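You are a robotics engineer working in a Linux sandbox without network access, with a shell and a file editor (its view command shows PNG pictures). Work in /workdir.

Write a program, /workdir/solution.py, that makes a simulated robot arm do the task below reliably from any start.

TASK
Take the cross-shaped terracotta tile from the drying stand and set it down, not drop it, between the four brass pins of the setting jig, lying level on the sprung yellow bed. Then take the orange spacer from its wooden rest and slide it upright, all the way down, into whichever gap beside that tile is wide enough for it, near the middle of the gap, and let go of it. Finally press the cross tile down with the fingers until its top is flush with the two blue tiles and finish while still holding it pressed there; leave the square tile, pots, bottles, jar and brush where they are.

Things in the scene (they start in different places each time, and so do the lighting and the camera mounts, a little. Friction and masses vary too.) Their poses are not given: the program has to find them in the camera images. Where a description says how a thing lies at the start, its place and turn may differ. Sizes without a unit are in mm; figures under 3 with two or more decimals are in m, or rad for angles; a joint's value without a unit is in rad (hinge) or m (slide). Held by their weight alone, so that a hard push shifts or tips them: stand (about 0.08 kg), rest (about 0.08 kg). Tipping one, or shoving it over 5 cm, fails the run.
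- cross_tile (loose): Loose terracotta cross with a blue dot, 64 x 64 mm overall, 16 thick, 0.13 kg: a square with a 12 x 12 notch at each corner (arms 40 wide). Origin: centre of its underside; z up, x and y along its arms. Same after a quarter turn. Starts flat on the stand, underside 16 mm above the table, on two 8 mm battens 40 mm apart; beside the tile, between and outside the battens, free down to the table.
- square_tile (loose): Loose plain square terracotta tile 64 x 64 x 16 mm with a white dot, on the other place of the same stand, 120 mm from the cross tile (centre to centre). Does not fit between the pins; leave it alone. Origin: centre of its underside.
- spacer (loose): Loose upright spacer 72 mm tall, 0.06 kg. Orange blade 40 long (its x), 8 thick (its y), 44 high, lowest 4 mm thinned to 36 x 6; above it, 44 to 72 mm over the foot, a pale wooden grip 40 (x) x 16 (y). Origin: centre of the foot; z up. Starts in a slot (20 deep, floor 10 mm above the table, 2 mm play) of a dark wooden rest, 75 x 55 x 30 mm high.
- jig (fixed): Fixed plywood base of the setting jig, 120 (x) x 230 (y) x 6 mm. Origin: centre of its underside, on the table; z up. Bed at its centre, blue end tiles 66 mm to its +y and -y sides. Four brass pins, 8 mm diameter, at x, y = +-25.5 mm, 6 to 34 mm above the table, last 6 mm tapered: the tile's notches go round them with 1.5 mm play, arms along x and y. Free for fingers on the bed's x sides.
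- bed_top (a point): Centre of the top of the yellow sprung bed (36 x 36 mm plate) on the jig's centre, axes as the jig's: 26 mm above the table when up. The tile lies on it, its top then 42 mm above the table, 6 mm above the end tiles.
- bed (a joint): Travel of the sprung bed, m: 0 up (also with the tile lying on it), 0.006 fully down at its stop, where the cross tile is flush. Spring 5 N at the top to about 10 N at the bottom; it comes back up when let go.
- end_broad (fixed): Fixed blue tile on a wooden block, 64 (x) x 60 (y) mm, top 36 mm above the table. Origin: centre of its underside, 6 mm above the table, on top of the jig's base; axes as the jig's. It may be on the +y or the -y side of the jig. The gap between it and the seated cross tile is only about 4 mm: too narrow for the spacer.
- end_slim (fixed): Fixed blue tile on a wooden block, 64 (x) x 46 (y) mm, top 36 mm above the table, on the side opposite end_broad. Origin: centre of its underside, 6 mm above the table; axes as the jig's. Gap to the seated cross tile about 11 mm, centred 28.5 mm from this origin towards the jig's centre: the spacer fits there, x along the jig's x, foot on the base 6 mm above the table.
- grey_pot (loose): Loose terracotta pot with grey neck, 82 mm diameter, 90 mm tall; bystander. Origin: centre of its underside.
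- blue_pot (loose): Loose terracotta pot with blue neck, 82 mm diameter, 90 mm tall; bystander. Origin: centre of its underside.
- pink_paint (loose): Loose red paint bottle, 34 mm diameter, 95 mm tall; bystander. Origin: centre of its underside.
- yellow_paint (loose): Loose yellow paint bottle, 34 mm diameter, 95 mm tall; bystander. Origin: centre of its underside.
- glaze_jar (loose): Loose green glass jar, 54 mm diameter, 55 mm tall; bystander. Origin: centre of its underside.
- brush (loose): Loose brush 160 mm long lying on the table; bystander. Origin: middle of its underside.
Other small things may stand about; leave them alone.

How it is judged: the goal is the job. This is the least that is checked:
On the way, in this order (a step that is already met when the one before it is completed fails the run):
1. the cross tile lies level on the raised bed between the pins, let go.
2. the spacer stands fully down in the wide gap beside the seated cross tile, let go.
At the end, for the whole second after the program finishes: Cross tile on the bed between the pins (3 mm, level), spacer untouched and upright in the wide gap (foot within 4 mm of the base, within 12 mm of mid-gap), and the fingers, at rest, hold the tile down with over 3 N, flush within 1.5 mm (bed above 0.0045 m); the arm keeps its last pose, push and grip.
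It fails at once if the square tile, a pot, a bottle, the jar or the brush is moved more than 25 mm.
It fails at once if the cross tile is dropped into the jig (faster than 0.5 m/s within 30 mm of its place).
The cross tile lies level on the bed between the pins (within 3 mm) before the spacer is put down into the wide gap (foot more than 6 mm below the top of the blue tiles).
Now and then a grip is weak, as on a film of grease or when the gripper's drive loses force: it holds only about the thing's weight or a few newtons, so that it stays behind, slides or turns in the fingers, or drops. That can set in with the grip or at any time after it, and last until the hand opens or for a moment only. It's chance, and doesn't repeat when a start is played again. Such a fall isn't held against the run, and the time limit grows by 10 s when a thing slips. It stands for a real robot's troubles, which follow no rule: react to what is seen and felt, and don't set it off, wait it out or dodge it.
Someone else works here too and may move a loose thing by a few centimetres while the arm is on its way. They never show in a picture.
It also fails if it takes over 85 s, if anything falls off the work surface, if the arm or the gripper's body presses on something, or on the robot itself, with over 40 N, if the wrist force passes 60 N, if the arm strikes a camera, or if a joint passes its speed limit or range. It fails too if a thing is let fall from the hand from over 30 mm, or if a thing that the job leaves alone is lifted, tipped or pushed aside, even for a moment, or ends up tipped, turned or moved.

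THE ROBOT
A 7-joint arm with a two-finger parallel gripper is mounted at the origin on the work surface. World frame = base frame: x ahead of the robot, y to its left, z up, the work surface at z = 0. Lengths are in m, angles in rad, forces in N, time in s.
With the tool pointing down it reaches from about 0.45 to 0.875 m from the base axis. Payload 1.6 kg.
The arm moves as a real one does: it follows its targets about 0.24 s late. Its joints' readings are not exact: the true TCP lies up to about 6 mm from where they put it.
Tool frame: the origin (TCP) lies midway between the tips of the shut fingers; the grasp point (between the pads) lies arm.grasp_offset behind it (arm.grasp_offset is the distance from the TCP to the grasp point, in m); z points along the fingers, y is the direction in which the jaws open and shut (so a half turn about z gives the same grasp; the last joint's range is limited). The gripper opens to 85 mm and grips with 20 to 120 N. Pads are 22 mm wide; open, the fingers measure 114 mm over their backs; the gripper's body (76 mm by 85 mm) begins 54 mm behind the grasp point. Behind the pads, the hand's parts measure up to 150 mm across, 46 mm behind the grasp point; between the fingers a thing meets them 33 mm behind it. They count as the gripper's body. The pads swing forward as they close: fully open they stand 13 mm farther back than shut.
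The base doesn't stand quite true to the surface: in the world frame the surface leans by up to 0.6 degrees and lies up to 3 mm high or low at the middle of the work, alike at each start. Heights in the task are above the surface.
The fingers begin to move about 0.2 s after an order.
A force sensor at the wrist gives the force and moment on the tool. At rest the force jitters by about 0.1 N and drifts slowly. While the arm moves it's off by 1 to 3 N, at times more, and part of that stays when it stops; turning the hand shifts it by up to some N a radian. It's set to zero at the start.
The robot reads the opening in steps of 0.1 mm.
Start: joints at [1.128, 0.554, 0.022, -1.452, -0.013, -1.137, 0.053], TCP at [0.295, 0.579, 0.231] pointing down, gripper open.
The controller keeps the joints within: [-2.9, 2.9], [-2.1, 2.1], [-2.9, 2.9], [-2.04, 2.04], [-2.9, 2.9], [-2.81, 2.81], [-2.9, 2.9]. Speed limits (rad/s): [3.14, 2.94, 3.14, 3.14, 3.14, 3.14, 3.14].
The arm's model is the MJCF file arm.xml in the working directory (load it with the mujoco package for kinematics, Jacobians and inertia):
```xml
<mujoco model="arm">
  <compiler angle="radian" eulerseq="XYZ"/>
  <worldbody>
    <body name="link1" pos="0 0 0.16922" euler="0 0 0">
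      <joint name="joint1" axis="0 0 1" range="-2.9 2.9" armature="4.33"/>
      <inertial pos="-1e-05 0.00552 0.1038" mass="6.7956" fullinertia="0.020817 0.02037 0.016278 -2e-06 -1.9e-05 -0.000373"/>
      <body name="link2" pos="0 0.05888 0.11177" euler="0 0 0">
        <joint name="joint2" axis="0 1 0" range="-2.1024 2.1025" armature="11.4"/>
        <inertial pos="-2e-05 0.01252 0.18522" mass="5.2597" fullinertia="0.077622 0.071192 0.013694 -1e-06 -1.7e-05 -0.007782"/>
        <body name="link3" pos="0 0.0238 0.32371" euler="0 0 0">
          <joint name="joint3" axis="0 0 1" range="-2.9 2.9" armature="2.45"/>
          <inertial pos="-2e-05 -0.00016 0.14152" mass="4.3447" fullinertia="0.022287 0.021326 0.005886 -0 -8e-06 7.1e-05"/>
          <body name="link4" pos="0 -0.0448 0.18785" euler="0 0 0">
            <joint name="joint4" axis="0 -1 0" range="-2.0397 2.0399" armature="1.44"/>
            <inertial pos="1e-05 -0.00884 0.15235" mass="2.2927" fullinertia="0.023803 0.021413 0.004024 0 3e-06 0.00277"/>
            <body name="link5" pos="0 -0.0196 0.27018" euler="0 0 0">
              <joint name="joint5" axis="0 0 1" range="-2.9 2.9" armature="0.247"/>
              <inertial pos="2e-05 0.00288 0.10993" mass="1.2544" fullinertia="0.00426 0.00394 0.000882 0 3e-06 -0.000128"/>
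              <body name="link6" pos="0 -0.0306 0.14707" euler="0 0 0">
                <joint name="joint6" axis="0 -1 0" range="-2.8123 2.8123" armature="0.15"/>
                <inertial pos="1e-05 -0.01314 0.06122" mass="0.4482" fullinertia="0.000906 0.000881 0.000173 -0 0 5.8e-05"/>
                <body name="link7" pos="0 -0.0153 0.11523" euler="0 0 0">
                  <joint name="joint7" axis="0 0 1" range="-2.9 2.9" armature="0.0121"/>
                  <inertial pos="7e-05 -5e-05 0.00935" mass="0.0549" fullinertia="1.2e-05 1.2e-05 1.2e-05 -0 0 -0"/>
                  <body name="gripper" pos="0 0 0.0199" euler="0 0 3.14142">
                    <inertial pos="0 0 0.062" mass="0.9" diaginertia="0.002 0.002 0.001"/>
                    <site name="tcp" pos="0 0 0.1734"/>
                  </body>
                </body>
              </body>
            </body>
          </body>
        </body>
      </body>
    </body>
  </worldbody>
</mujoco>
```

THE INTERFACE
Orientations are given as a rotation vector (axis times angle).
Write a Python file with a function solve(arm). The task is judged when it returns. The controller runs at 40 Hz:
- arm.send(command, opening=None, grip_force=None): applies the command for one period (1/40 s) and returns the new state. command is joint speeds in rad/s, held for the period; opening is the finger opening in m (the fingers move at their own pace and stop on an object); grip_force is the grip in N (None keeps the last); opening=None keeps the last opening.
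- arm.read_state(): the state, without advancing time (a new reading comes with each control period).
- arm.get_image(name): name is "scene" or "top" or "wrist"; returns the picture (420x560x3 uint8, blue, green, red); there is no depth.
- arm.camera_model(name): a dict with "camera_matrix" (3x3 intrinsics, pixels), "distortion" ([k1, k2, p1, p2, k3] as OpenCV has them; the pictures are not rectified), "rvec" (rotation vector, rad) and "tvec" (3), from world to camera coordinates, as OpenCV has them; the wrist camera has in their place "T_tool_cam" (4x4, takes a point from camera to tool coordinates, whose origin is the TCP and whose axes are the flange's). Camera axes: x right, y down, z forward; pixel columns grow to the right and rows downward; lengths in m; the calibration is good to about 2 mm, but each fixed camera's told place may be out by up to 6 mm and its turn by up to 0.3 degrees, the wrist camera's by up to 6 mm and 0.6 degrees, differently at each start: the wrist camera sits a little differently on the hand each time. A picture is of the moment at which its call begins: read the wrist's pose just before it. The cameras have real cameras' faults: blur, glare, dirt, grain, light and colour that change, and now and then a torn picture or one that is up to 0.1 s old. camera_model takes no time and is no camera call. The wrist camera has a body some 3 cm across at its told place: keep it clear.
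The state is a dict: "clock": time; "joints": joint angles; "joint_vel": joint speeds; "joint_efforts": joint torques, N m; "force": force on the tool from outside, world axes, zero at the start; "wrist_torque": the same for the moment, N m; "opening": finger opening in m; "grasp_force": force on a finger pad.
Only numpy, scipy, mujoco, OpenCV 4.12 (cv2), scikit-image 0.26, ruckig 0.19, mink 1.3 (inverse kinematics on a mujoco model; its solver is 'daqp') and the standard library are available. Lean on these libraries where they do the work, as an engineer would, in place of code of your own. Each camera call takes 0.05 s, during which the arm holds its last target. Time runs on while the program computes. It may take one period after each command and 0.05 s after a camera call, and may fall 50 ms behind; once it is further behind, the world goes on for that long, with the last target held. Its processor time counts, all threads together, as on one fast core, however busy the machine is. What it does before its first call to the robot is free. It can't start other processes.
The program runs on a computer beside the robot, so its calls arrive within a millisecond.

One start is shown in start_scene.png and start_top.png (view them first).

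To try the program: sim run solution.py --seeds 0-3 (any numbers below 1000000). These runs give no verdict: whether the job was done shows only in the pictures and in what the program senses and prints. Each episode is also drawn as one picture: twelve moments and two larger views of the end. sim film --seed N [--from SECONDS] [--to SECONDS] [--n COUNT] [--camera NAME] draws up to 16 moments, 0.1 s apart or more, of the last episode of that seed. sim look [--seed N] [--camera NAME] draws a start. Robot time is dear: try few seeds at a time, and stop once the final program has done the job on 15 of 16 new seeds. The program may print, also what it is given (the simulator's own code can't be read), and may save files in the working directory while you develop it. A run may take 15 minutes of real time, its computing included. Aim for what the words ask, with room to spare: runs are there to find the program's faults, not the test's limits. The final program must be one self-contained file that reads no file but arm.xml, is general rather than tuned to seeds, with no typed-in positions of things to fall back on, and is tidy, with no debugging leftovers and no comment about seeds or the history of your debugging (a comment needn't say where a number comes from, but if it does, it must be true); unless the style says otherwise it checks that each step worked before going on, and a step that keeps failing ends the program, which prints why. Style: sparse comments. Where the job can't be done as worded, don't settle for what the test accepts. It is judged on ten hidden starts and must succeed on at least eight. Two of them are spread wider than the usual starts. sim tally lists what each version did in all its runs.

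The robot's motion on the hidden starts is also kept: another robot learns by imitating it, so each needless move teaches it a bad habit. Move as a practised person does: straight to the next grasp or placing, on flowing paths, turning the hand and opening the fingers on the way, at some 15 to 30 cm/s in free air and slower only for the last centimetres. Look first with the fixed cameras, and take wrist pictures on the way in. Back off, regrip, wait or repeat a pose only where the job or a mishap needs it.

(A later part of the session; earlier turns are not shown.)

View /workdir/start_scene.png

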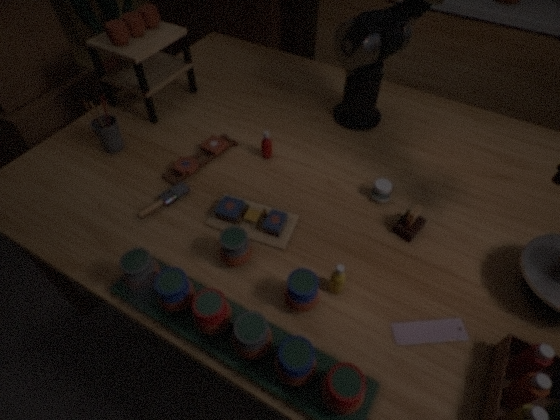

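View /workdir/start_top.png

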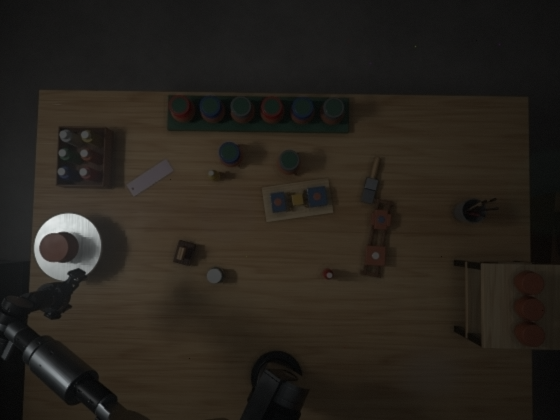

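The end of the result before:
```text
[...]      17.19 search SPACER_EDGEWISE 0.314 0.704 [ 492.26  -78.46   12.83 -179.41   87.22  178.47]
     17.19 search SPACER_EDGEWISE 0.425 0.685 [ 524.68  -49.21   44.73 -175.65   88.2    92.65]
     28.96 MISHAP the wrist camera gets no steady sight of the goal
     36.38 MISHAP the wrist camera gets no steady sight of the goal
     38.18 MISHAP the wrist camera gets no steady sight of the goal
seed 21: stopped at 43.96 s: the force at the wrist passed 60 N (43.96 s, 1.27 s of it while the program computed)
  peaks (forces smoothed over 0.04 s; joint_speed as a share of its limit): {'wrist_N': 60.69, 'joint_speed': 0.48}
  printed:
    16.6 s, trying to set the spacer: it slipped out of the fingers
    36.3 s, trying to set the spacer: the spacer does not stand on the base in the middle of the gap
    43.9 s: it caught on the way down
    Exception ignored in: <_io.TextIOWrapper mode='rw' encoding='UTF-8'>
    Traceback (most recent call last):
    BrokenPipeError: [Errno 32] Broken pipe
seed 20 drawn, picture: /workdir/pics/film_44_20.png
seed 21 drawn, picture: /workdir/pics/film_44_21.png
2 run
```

```bash
cd /workdir && cat -n dev/main.py | sed -n 1,520p
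```

```bash
cd /workdir && cat -n dev/main.py | sed -n '521,1100p'
```

```bash
cd /workdir && cat dev/hooks.py dev/drop.py; cat data/r23551131665.txt | tail -120; sim tally
```

```text
     1	"""Seat the cross tile in the jig, slide the spacer into the wide gap, press the tile flush.
     2	
     3	The top camera finds the things roughly. On each way in, the wrist camera fits box models to their
     4	edges and steers the hand; the wrist force tells when a thing is down.
     5	"""
     6	from collections import deque, namedtuple
     7	from itertools import islice, product
     8	
     9	import cv2
    10	import mink
    11	import mujoco
    12	import numpy as np
    13	import ruckig
    14	from numpy.linalg import inv, norm
    15	from scipy.spatial.transform import Rotation
    16	
    17	cv2.setNumThreads(1)
    18	
    19	MM, DEG, DT = 1e-3, np.pi / 180, 1 / 40
    20	WIDE_OPEN, GRIP = .085, 30
    21	CRUISE = .12  # height at which fingers and load clear the bottles and pots
    22	BASE_TOP, BED_TOP, BLUE_TOP, TILE_TOP = .006, .026, .036, .042
    23	GAP_MIDDLE = .0375
    24	GOOD_FIT, FAINT_FIT, GOOD_MATCH = .55, .4, .35
    25	
    26	
    27	class Mishap(Exception):
    28	    """A step went wrong and can be tried again."""
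    29	
    30	
    31	class Lost(Mishap):
    32	    """The thing being handled has to be searched for first."""
    33	
    34	
    35	class Failure(Exception):
    36	    """The job cannot go on."""
    37	
    38	
    39	# ---------------------------------------------------------------- geometry
    40	
    41	def frame(position=(0, 0, 0), rotvec=(0, 0, 0)):
    42	    T = np.eye(4)
    43	    T[:3, :3] = cv2.Rodrigues(np.array(rotvec, float))[0]
    44	    T[:3, 3] = position
    45	    return T
    46	
    47	
    48	def turn(yaw):
    49	    return frame(rotvec=(0, 0, yaw))
    50	
    51	
    52	def nod(angle):
    53	    return frame(rotvec=(0, angle, 0))
    54	
    55	
    56	def about(point, T):
    57	    return frame(point) @ T @ frame(np.negative(point))
    58	
    59	
    60	def apply(T, points):
    61	    return points @ T[:3, :3].T + T[:3, 3]
    62	
    63	
    64	def wrap(angle):
    65	    return (angle + np.pi) % (2 * np.pi) - np.pi
    66	
    67	
    68	def heading(T):
    69	    return np.arctan2(-T[0, 1], T[1, 1])
    70	
    71	
    72	def pitch(T):
    73	    return np.arctan2(-T[2, 0], T[2, 2])
    74	
    75	
    76	def lean(T):
    77	    return np.arccos(np.clip(T[2, 2], -1, 1))
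    78	
    79	
    80	def polar(T):
    81	    return np.array([np.hypot(T[0, 3], T[1, 3]), np.arctan2(T[1, 3], T[0, 3])])
    82	
    83	
    84	def apart(A, B):
    85	    return norm(A[:2, 3] - B[:2, 3])
    86	
    87	
    88	def askew(A, B):
    89	    return max(abs(wrap(heading(A) - heading(B))), abs(wrap(pitch(A) - pitch(B))))
    90	
    91	
    92	# The hand frame is the tool frame turned over: z runs up the fingers, the camera is on +x.
    93	FLIP = frame(rotvec=(np.pi, 0, 0))
    94	
    95	
    96	# ---------------------------------------------------------------- models of the things
    97	
    98	WOOD, PLY, SHADE = (105, 150, 190), (115, 165, 190), (60, 90, 110)
    99	TERRA, BLUE, YELLOW = (65, 85, 165), (165, 110, 70), (65, 185, 215)
   100	DARK, PALE, ORANGE, WHITE = (35, 38, 55), (125, 170, 210), (30, 90, 200), (215, 225, 230)
   101	OPPONENT = np.array([[.2, .2, .2], [0, -1, 1], [1, -.5, -.5]], np.float32)
   102	DARKER, REDDER, BLUER, YELLOWER, ANY = (-1, 0, 0), (0, 1, 0), (0, 0, 1), (0, 0, -1), (0, 0, 0)
   103	CIRCLE = np.array([(np.cos(a), np.sin(a), 0) for a in np.arange(40) * np.pi / 20])
   104	CORNERS = np.array(list(product((-1, 1), repeat=3)), float)
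   105	
   106	# Sizes in mm. `edges` names those worth fitting; `inside` is how a part differs from its surround.
   107	Box = namedtuple('Box', 'size centre colour edges inside', defaults=(None, '', ANY))
   108	Dot = namedtuple('Dot', 'radius centre colour inside')
   109	Edges = namedtuple('Edges', 'point tangent out face_a face_b crease inside owner')
   110	
   111	
   112	def box_samples(box, owner):
   113	    half, centre, axes = np.array(box.size) / 2, np.array(box.centre, float), np.eye(3)
   114	    for along, sign_a, sign_b in product(range(3), (-1, 1), (-1, 1)):
   115	        a, b = [k for k in range(3) if k != along]
   116	        if 'all' in box.edges or 'top' in box.edges and b == 2 and sign_b > 0:
   117	            face_a, face_b, reach = sign_a * axes[a], sign_b * axes[b], half[along] - 1.5
   118	            for s in np.linspace(-reach, reach, int(np.clip(5 + reach / 2, 6, 20))):
   119	                point = centre + half * (face_a + face_b) + s * axes[along]
   120	                yield (point * MM, axes[along], face_a + face_b, face_a, face_b,
   121	                       'creases' in box.edges, box.inside, owner)
   122	
   123	
   124	def dot_samples(dot):
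   125	    for out in CIRCLE:
   126	        yield ((dot.centre + dot.radius * out) * MM, (-out[1], out[0], 0), out, (0, 0, 1), (0, 0, -1),
   127	               False, dot.inside, -1)
   128	
   129	
   130	class Shape:
   131	    """Boxes and dots, in painting order.
   132	
   133	    `radius` (mm) bounds its template, `top` (mm) is the height of its best-seen face, `period` the
   134	    turn after which it looks the same, `emphasis` the worth of each colour channel in a match, and
   135	    `rival` a look-alike that it must not be taken for.
   136	    """
   137	
   138	    def __init__(self, boxes, dots=(), radius=0, top=0, period=2 * np.pi, emphasis=(1, 1, 1), rival=None):
   139	        self.boxes, self.dots, self.period, self.rival = boxes, dots, period, rival
   140	        self.radius, self.pivot = radius * MM, np.array([0, 0, top * MM])
   141	        self.emphasis = np.diag(emphasis).astype(np.float32)
   142	        self.centres = np.array([box.centre for box in boxes]) * MM
   143	        self.halves = np.array([box.size for box in boxes]) * MM / 2
   144	        self.corners = self.centres[:, None] + self.halves[:, None] * CORNERS
   145	        rows = [row for i, box in enumerate(boxes) if box.edges for row in box_samples(box, i)]
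   146	        rows += [row for dot in dots for row in dot_samples(dot)]
   147	        self.edges = Edges(*map(np.array, zip(*rows))) if rows else None
   148	
   149	    def twins(self, pose):
   150	        return [pose @ turn(a) for a in np.arange(0, 2 * np.pi - .1, self.period)]
   151	
   152	    def settled(self, pose):
   153	        """The pose without the small tilts that a fit may put in a thing standing or lying down."""
   154	        if 4.5 * DEG < lean(pose) < 45 * DEG:
   155	            return pose
   156	        tilt = pitch(pose) if lean(pose) > 45 * DEG else 0
   157	        return frame(apply(pose, self.pivot), (0, 0, heading(pose))) @ nod(tilt) @ frame(-self.pivot)
   158	
   159	    def yaws(self, pose, step):
   160	        return np.arange(0, self.period if lean(pose) < 4.5 * DEG else 2 * np.pi, step)
   161	
   162	    def hides(self, eye, points, margin):
   163	        """Which of the boxes lie between the eye and each point, all in the shape's frame."""
   164	        ray = (points - eye)[:, None] + 1e-12
   165	        near = (self.centres - self.halves - margin - eye) / ray
   166	        far = (self.centres + self.halves + margin - eye) / ray
   167	        enter, leave = np.minimum(near, far).max(2), np.maximum(near, far).min(2)
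   168	        return (enter < leave) & (enter < 1) & (leave > 0)
   169	
   170	
   171	SQUARE_TILE = Shape([Box((64, 64, 16), (0, 0, 8), TERRA)], [Dot(12, (0, 0, 16.3), WHITE, ANY)],
   172	                    radius=42, emphasis=(.25, 1, .4))
   173	TILE = Shape([Box((40, 12, 16), (0, 26, 8), TERRA, 'top creases'),
   174	              Box((40, 12, 16), (0, -26, 8), TERRA, 'top creases'),
   175	              Box((64, 40, 16), (0, 0, 8), TERRA, 'top creases')],
   176	             [Dot(12, (0, 0, 16.3), BLUE, BLUER)],
   177	             radius=42, top=16, period=np.pi / 2, emphasis=(.25, 1, .4), rival=SQUARE_TILE)
   178	# The jig's frame is taken with the slim tile on +y. The blue tiles' bevels make them look smaller.
   179	JIG = Shape([Box((120, 230, 6), (0, 0, 3), PLY),
   180	             Box((56, 80, .1), (0, 3, 6), SHADE),
   181	             Box((36, 36, 3), (0, 0, 24.5), YELLOW, 'top', YELLOWER),
   182	             Box((63.6, 45.6, 30), (0, 66, 21), BLUE, 'top', BLUER),
   183	             Box((63.6, 59.6, 30), (0, -66, 21), BLUE, 'top', BLUER)],
   184	            [Dot(12.9, (0, y, 36.3), TERRA, YELLOWER) for y in (66, -66)], radius=105, top=36)
   185	REST = Shape([Box((75, 55, 30), (0, 0, 15), DARK, 'all', DARKER)], radius=62, emphasis=(1, .35, .35))
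   186	LOADED_REST = Shape(REST.boxes + [Box((40, 8, 24), (0, 0, 42), ORANGE), Box((40, 16, 28), (0, 0, 68), PALE)],
   187	                    radius=62, top=30, period=np.pi, emphasis=(1, .35, .35), rival=REST)
   188	GAP = Shape([Box((63.6, 45.6, 30), (0, 28.5, 21), BLUE, 'top', BLUER),
   189	             Box((64, 40, 16), (0, -37.5, 34), TERRA), Box((40, 64, 16), (0, -37.5, 34), TERRA)],
   190	            [Dot(12.9, (0, 28.5, 36.3), TERRA, YELLOWER)], radius=40)
   191	LOADED_GAP = Shape(GAP.boxes + [Box((40, 8, 8), (0, 0, 46), ORANGE), Box((40, 16, 28), (0, 0, 64), PALE)],
   192	                   GAP.dots, radius=40, top=36, rival=GAP)
   193	# The fingers close along a shape's y, so the spacer has a model for each way of holding it.
   194	SPACER = Shape([Box((40, 8, 40), (0, 0, 24), ORANGE, 'all', REDDER),
   195	                Box((40, 16, 28), (0, 0, 58), WHITE, 'all creases')], radius=50, top=58, period=np.pi)
   196	SPACER_EDGEWISE = Shape([Box((8, 40, 44), (0, 0, 22), ORANGE, 'all', REDDER),
   197	                         Box((16, 40, 28), (0, 0, 58), WHITE, 'all creases')], radius=50, top=58, period=np.pi)
   198	SPACERS = SPACER, SPACER_EDGEWISE
   199	
   200	SURE_MATCH = {TILE: .7, LOADED_REST: .48, LOADED_GAP: .55}
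   201	
   202	# How far a fit may stray from its prior pose: x, y, z, roll, pitch, yaw.
   203	UPRIGHT = np.array([10 * MM, 10 * MM, 5 * MM, .5 * DEG, .5 * DEG, 5 * DEG])
   204	LOOSE = np.array([10 * MM, 10 * MM, 10 * MM, 2.5 * DEG, 2.5 * DEG, 5 * DEG])
   205	LYING = np.array([3 * MM, 10 * MM, 10 * MM, 5 * DEG, 2 * DEG, .7 * DEG])
   206	SLOTTED = np.array([1 * MM, 1 * MM, 1.5 * MM, 3 * DEG, 2 * DEG, 3 * DEG])
   207	PINCHED = np.array([3 * MM, .7 * MM, 3 * MM, .3 * DEG, 1.5 * DEG, .4 * DEG])
   208	HANGING = np.array([.5 * MM, .7 * MM, .25 * MM, .3 * DEG, .5 * DEG, .4 * DEG])
   209	
   210	
   211	def width(shape):
   212	    """The size across which the fingers hold a thing."""
   213	    return np.ptp(shape.corners[..., 1])
   214	
   215	
   216	def slot_floor(socket):
   217	    """The height of the spacer's foot in the rest or the gap."""
   218	    return socket.corners[..., 2].max() - 72 * MM
   219	
   220	
   221	def tip_setback(opening):
   222	    """How far the fingertips stand behind the TCP: each pad swings on a 57.5 mm link."""
   223	    return .0572 - np.sqrt(.0575 ** 2 - (opening / 2 - .0057) ** 2)
   224	
   225	
   226	def fingers(opening):
   227	    y, tip = opening / 2 / MM, tip_setback(opening) / MM
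   228	    pads = [Box((22, 14, 40), (0, side * (y + 7), tip + 20)) for side in (-1, 1)]
   229	    links = [Box((36, 70, 50), (0, side * (.8 * y + 37), tip + 63)) for side in (-1, 1)]
   230	    return Shape(pads + links)
   231	
   232	
   233	def pad_outline(opening):
   234	    """The tips and the far edges of the pads' inner faces, as the wrist camera sees them."""
   235	    tip, rows = tip_setback(opening), []
   236	    for y in (-opening / 2, opening / 2):
   237	        ends = [((x, y, tip), (1, 0, 0), (0, 0, -1)) for x in np.linspace(-7, 7, 12) * MM]
   238	        sides = [((-11 * MM, y, tip + z), (0, 0, 1), (-1, 0, 0)) for z in np.linspace(5, 22, 14) * MM]
   239	        rows += [(point, tangent, out, out, out, True, DARKER, -1) for point, tangent, out in ends + sides]
   240	    return Edges(*map(np.array, zip(*rows)))
   241	
   242	
   243	# ---------------------------------------------------------------- vision
   244	
   245	class Camera:
   246	    def __init__(self, model):
   247	        self.K = np.array(model['camera_matrix'])
   248	        self.maps = cv2.initUndistortRectifyMap(self.K, np.array(model['distortion']), None, self.K,
   249	                                                (560, 420), cv2.CV_32FC1)
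   250	        if 'T_tool_cam' in model:
   251	            self.mount = FLIP @ model['T_tool_cam']
   252	        else:
   253	            self.mount = inv(frame(model['tvec'], model['rvec']))
   254	
   255	    def view(self, image, carrier=np.eye(4), velocity=np.zeros(3)):
   256	        image = cv2.remap(image.astype(np.float32), *self.maps, cv2.INTER_LINEAR,
   257	                          borderMode=cv2.BORDER_REPLICATE)
   258	        return View(cv2.transform(image, OPPONENT), self.K, carrier @ self.mount, velocity)
   259	
   260	
   261	class View:
   262	    """An undistorted picture in opponent colours, and where it was taken from."""
   263	
   264	    def __init__(self, image, K, pose, velocity):
   265	        self.image, self.velocity = image, velocity
   266	        self.eye, self.P = pose[:3, 3], K @ inv(pose)[:3]
   267	
   268	    def project(self, points):
   269	        h = points @ self.P[:, :3].T + self.P[:, 3]
   270	        return h[:, :2] / h[:, 2:]
   271	
   272	    def plan(self, centre, cells, step):
   273	        """The picture as a map of the level plane through `centre`, reaching `cells` (x, y) each way."""
   274	        x, y = centre[:2] - cells * step
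   275	        H = self.P @ [[step, 0, x], [0, step, y], [0, 0, centre[2]], [0, 0, 1]]
   276	        return cv2.warpPerspective(self.image, H, tuple(map(int, 2 * cells + 1)),
   277	                                   flags=cv2.INTER_LINEAR | cv2.WARP_INVERSE_MAP,
   278	                                   borderMode=cv2.BORDER_REPLICATE)
   279	
   280	    def cast(self, points, centre, cells, step):
   281	        """Where points appear in such a map."""
   282	        on_plane = self.eye + (points - self.eye) * (centre[2] - self.eye[2]) / (points[..., 2:] - self.eye[2])
   283	        return (on_plane - centre)[..., :2] / step + cells
   284	
   285	
   286	def outlines(plan):
   287	    """Edge directions and redness: the spacer's grip has the table's colour and shows only by its outline."""
   288	    level = cv2.blur(plan[..., 0], (3, 3)) + 6
   289	    gx, gy = (cv2.Sobel(plan, -1, *order, scale=1 / 4) / level[..., None] for order in ((1, 0), (0, 1)))
   290	    xx, yy, xy = (gx * gx).sum(2), (gy * gy).sum(2), (gx * gy).sum(2)
   291	    energy = xx + yy + .01
   292	    return np.dstack([(xx - yy) / energy, 2 * xy / energy, np.clip(plan[..., 1] / (level + .3 * np.median(level)), 0, 1) / 2])
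   293	
   294	
   295	def detail(plan, shape, step):
   296	    """A map with most of its shading taken out and its channels weighted to suit a shape."""
   297	    if shape in SPACERS:
   298	        return outlines(plan)
   299	    size = (2 * round(10 * MM / step) + 1,) * 2
   300	    return cv2.transform(plan - .85 * cv2.blur(cv2.blur(plan, size), size), shape.emphasis)
   301	
   302	
   303	def template(view, shape, pose, centre, step):
   304	    cells, fine = int(shape.radius / step), 3
   305	    canvas = np.empty((fine * (2 * cells + 1),) * 2 + (3,), np.uint8)
   306	    cv2.rectangle(canvas, (0, 0), canvas.shape[:2], WOOD, -1)
   307	
   308	    def fill(pixels, colour):
   309	        fixed_point = np.round(((pixels + .5) * fine - .5) * 16).astype(np.int32)
   310	        cv2.fillConvexPoly(canvas, cv2.convexHull(fixed_point), colour, shift=4)
   311	
   312	    upper = np.argsort(CORNERS @ pose[2, :3])[4:]
   313	    for box, pixels in zip(shape.boxes, view.cast(apply(pose, shape.corners), centre, cells, step)):
   314	        fill(pixels, SHADE if box.colour == BLUE else [.7 * c for c in box.colour])
   315	        fill(pixels[upper], box.colour)
   316	        for dot in shape.dots:
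   317	            if dot.centre[:2] == box.centre[:2]:
   318	                fill(view.cast(apply(pose, (dot.centre + dot.radius * CIRCLE) * MM), centre, cells, step), dot.colour)
   319	    small = cv2.resize(canvas, (2 * cells + 1,) * 2, interpolation=cv2.INTER_AREA).astype(np.float32)
   320	    return detail(cv2.GaussianBlur(cv2.transform(small, OPPONENT), (3, 3), .6), shape, step)
   321	
   322	
   323	def middle(shape, pose):
   324	    corners = apply(pose, shape.corners)
   325	    return np.append(corners.mean((0, 1))[:2], corners[..., 2].max(1).mean())
   326	
   327	
   328	def matches(view, shape, pose, reach, yaws, step, screens=()):
   329	    """Yield (correlation, pose), best first, over trial turns and shifts within `reach` of a pose.
   330	
   331	    `screens` are the (shape, pose) pairs that may stand in the way.
   332	    """
   333	    centre, slide = middle(shape, pose), (np.broadcast_to(reach, 2) / step).astype(int)
   334	    cells = int(shape.radius / step) + slide
   335	    plan = view.plan(centre, cells, step)
   336	    hidden = np.zeros(plan.shape[:2], np.uint8)
   337	    for screen, at in screens:
   338	        for pixels in view.cast(apply(at, screen.corners), centre, cells, step):
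   339	            cv2.fillConvexPoly(hidden, cv2.convexHull(pixels.round().astype(np.int32)), 1)
   340	    plan[hidden > 0] = cv2.mean(plan, 1 - hidden)[:3]
   341	    plan = detail(plan, shape, step)
   342	    trials = [about(centre, turn(yaw)) @ pose for yaw in yaws]
   343	    scores = np.array([cv2.matchTemplate(plan, template(view, shape, trial, centre, step), cv2.TM_CCOEFF_NORMED)
   344	                       for trial in trials])
   345	    peaks = scores.max(0)
   346	    while True:
   347	        _, score, _, (i, j) = cv2.minMaxLoc(peaks)
   348	        trial = trials[scores[:, j, i].argmax()]
   349	        if shape.rival:
   350	            other = template(view, shape.rival, trial, centre, step)
   351	            patch = plan[j:j + len(other), i:i + len(other)]
   352	            margin = score - cv2.matchTemplate(patch, other, cv2.TM_CCOEFF_NORMED).item()
   353	            if margin < .025:
   354	                score /= 2.5
   355	        yield score, frame(np.append(((i, j) - slide) * step, 0)) @ trial
   356	        cv2.circle(peaks, (i, j), int(40 * MM / step), -1, -1)
   357	
   358	
   359	def best(results):
   360	    return max(results, key=lambda result: result[0])
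   361	
   362	
   363	def survey(view, shape, pose, ruled_out=()):
   364	    """Search the whole work area for a shape that lies as in `pose`: (correlation, pose)."""
   365	    yaws, step = shape.yaws(pose, 15 * DEG), max(5 * MM, shape.radius / 14)
   366	    candidates = []
   367	    for y in (-.4, 0, .4):
   368	        band = frame(np.append((.52, y) - middle(shape, pose)[:2], 0)) @ pose
   369	        candidates += islice(matches(view, shape, band, (.3, .21), yaws, step), 4)
   370	    candidates = [T for _, T in sorted(candidates, key=lambda c: -c[0])
   371	                  if .3 < polar(T)[0] < .88 and all(apart(T, other) > .06 for other in ruled_out)]
   372	    turns = np.arange(-10, 11, 5) * DEG
   373	    if shape is JIG:
   374	        turns = np.append(turns, turns + np.pi)
   375	    return best([(0, pose)] + [next(matches(view, shape, T, 13 * MM, turns, 2.5 * MM)) for T in candidates[:4]])
   376	
   377	
   378	def visible_edges(view, shape, pose, screens):
   379	    edges, eye = shape.edges, apply(inv(pose), view.eye)
   380	    sight = eye - edges.point
   381	    sight /= norm(sight, axis=1, keepdims=True)
   382	    facing = np.sort([(sight * edges.face_a).sum(1), (sight * edges.face_b).sum(1)], axis=0)
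   383	    keep = (facing[0] < .01) & (facing[1] > .05) | edges.crease & (facing[0] > .12)
   384	    behind = shape.hides(eye, edges.point, .6 * MM) & (np.arange(len(shape.boxes)) != edges.owner[:, None])
   385	    keep &= (edges.owner < 0) | ~behind.any(1)
   386	    for screen, at in screens:
   387	        keep &= ~screen.hides(apply(inv(at), view.eye), apply(inv(at) @ pose, edges.point), 2 * MM).any(1)
   388	    pixels = view.project(apply(pose, edges.point))
   389	    keep &= ((pixels > 8) & (pixels < (551, 411))).all(1)
   390	    return Edges(*(column[keep] for column in edges))
   391	
   392	
   393	def find_steps(view, edges, pose, width):
   394	    """Look `width` pixels along each edge sample's normal for a step in colour: (pixel, normal, trust)."""
   395	    pixel = view.project(apply(pose, edges.point))
   396	    along = view.project(apply(pose, edges.point + MM * edges.tangent)) - pixel
   397	    along /= norm(along, axis=1, keepdims=True)
   398	    normal = along[:, ::-1] * (1, -1)
   399	    outward = view.project(apply(pose, edges.point + MM * edges.out)) - pixel
   400	    normal *= np.sign((normal * outward).sum(1))[:, None]
   401	    offsets = np.arange(-width - 2, width + 3)
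   402	    line = pixel[:, None] + offsets[:, None] * normal[:, None]
   403	    profile = sum(cv2.remap(view.image, (line + s * along[:, None]).astype(np.float32), None, cv2.INTER_LINEAR)
   404	                  for s in (-1.5, 0, 1.5)) / 3
   405	    level = profile[..., 0].mean(1, keepdims=True) + 6
   406	    strength = norm(profile[:, :-2] - profile[:, 2:], axis=2) / level
   407	    tint = profile / (profile[..., :1] + 6)
   408	    tint[..., 0] = profile[..., 0]
   409	    agrees = ((tint[:, :-2] - tint[:, 2:]) * edges.inside[:, None]).sum(2) >= 0
   410	    before, here, after = strength[:, :-2], strength[:, 1:-1], strength[:, 2:]
   411	    merit = np.sqrt(here) * (here >= before) * (here >= after) * agrees[:, 1:-1]
   412	    merit *= np.exp(-.5 * (offsets[2:-2] / width) ** 2)
   413	    rows, k = np.arange(len(pixel)), merit.argmax(1)
   414	    before, here, after = before[rows, k], here[rows, k], after[rows, k]
   415	    shift = k - width + np.clip(.5 * (after - before) / (2 * here - before - after + 1e-9), -.5, .5)
   416	    return pixel + shift[:, None] * normal, normal, (merit[rows, k] > 0) * np.clip(here / .15, 0, 1)
   417	
   418	
   419	def fit_edges(view, edges, pose, prior, slack, widths):
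   420	    """Refine a pose on the picture's edges by robust Gauss-Newton: (share of samples that fit, pose)."""
   421	    if len(edges.point) < 20:
   422	        return 0, pose
   423	    start = inv(prior) @ pose
   424	    x = np.append(start[:3, 3], Rotation.from_matrix(start[:3, :3]).as_rotvec())
   425	    stiffness = np.diag(slack ** -2)
   426	    for width in widths:
   427	        target, normal, trust = find_steps(view, edges, pose, width)
   428	        for scale in np.maximum(width / np.array([1, 2, 4, 6]), .6):
   429	            world = apply(pose, edges.point)
   430	            pixel, depth = view.project(world), world @ view.P[2, :3] + view.P[2, 3]
   431	            error = ((target - pixel) * normal).sum(1)
   432	            pull = normal @ view.P[:2, :3] - np.outer((normal * pixel).sum(1), view.P[2, :3])
   433	            pull = pull @ prior[:3, :3] / depth[:, None]
   434	            J = np.hstack([pull, np.cross((world - pose[:3, 3]) @ prior[:3, :3], pull)])
   435	            weight = trust / (1 + (error / scale) ** 2) ** 2
   436	            x += np.linalg.solve(J.T * weight @ J + stiffness, J.T @ (weight * error) - stiffness @ x)
   437	            pose = prior @ frame(x[:3], x[3:])
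   438	    return np.mean(trust * (np.abs(error) < 1.2)), pose
   439	
   440	
   441	def fit(view, shape, pose, slack, screens=(), widths=(7, 4, 2)):
   442	    return fit_edges(view, visible_edges(view, shape, pose, screens), pose, pose, slack, widths)
   443	
   444	
   445	def spacer_rise(view, shape, pose):
   446	    """How far the line between a spacer's blade and grip lies above where `pose` has it, if it is seen."""
   447	    rises = np.arange(-29, 25, .5) * MM
   448	    x = np.copysign(shape.halves[-1, 0], apply(inv(pose), view.eye)[0])
   449	    points = np.array([(x, y, 44 * MM + rise) for y in (-1.5 * MM, 0, 1.5 * MM) for rise in rises])
   450	    pixels = view.project(apply(pose, points)).reshape(3, -1, 2).astype(np.float32)
   451	    colour = cv2.remap(view.image, pixels, None, cv2.INTER_LINEAR).mean(0)
   452	    redness = colour[:, 1] / (colour[:, 0] + 6)
   453	    drop = np.convolve(redness, np.repeat([-1, 0, 1], [12, 1, 12]) / 12, 'valid')
   454	    log('rise', drop.max(), rises[12 + drop.argmax()] / MM)
   455	    return rises[12 + drop.argmax()] if drop.max() > .12 else None
   456	
   457	
   458	def find_fallen_spacer(view, place, screens):
   459	    """The likeliest spacer lying on the table or the jig near a place on the table: (score, shape, pose)."""
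   460	    found = []
   461	    for shape, floor in product(SPACERS, (0, TILE_TOP)):
   462	        lying = place @ frame((-.036, 0, floor + shape.halves[-1, 0])) @ nod(90 * DEG)
   463	        _, rough = next(matches(view, shape, lying, .14, shape.yaws(lying, 10 * DEG), 3 * MM, screens))
   464	        # The blade alone is square, so the grip may be on any of its sides.
   465	        for quarter in range(4):
   466	            pose = about(apply(rough, shape.centres[0]), turn(quarter * 90 * DEG)) @ rough
   467	            score, pose = next(matches(view, shape, pose, 8 * MM, np.array([-4, 0, 4]) * DEG, 2 * MM, screens))
   468	            quality, pose = fit(view, shape, pose, LYING, screens)
   469	            log('search', shape, score, quality, pose)
   470	            found.append((score * np.sqrt(quality), shape, pose))
   471	    return best(found)
   472	
   473	
   474	def fit_mount(camera, image, opening):
   475	    """The wrist camera's true mount, from where the fingers appear: (quality, mount)."""
   476	    view, outline = camera.view(image), pad_outline(opening)
   477	    slack = np.array([5 * MM] * 3 + [.2 * DEG, .2 * DEG, .5 * DEG])
   478	    quality, hand = best(fit_edges(view, outline, frame((x * MM, y * MM, 0)), np.eye(4), slack, (12, 6, 3, 2))
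   479	                         for x, y in product((-4, 0, 4), (-3, 3)))
   480	    return quality, inv(hand) @ camera.mount
   481	
   482	
   483	class Track:
   484	    """A thing's pose, pooled from its last few sightings."""
   485	
   486	    def __init__(self, shape, pose, slack):
   487	        self.shape, self.pose, self.slack = shape, pose, slack
   488	        self.sightings = deque(maxlen=4)
   489	        self.misses, self.scatter = 0, np.inf
   490	
   491	    @property
   492	    def settled(self):
   493	        return self.shape.settled(self.pose)
   494	
   495	    def add(self, quality, pose, velocity=np.zeros(3)):
   496	        log('see', self.shape, quality, pose)
   497	        if quality < (FAINT_FIT if self.shape in SPACERS else GOOD_FIT):
   498	            self.misses += 1
   499	            return False
   500	        self.misses, pivot = 0, self.shape.pivot
   501	        self.sightings.appendleft((pose, velocity))
   502	        poses, velocities = map(np.array, zip(*self.sightings))
   503	        points = poses[:, :3, :3] @ pivot + poses[:, :3, 3]
   504	
   505	        # A picture up to 0.1 s old shows the thing shifted along the hand's motion.
   506	        def freshened(anchor):
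   507	            age = ((points - anchor) * velocities).sum(1) / ((velocities ** 2).sum(1) + 1e-4)
   508	            return points - np.clip(age, 0, .11)[:, None] * velocities
   509	
   510	        def discord(anchor):
   511	            return np.minimum(norm(freshened(anchor) - anchor, axis=1), 4 * MM).sum()
   512	
   513	        anchor = min(points, key=discord) if len(points) > 1 else apply(self.pose, pivot)
   514	        points = freshened(anchor)
   515	        agree = (norm(points - anchor, axis=1) < 4 * MM) | (len(points) == 1)
   516	        point, chosen = np.median(points[agree], axis=0), poses[agree]
   517	        spread = Rotation.from_matrix((inv(chosen[0]) @ chosen)[:, :3, :3]).as_rotvec()
   518	        self.pose = chosen[0] @ frame(rotvec=np.median(spread, axis=0))
   519	        self.pose[:3, 3] += point - apply(self.pose, pivot)
   520	        self.scatter = norm((points - point)[:2, :2], axis=1).max() if agree.sum() > 2 else np.inf
```

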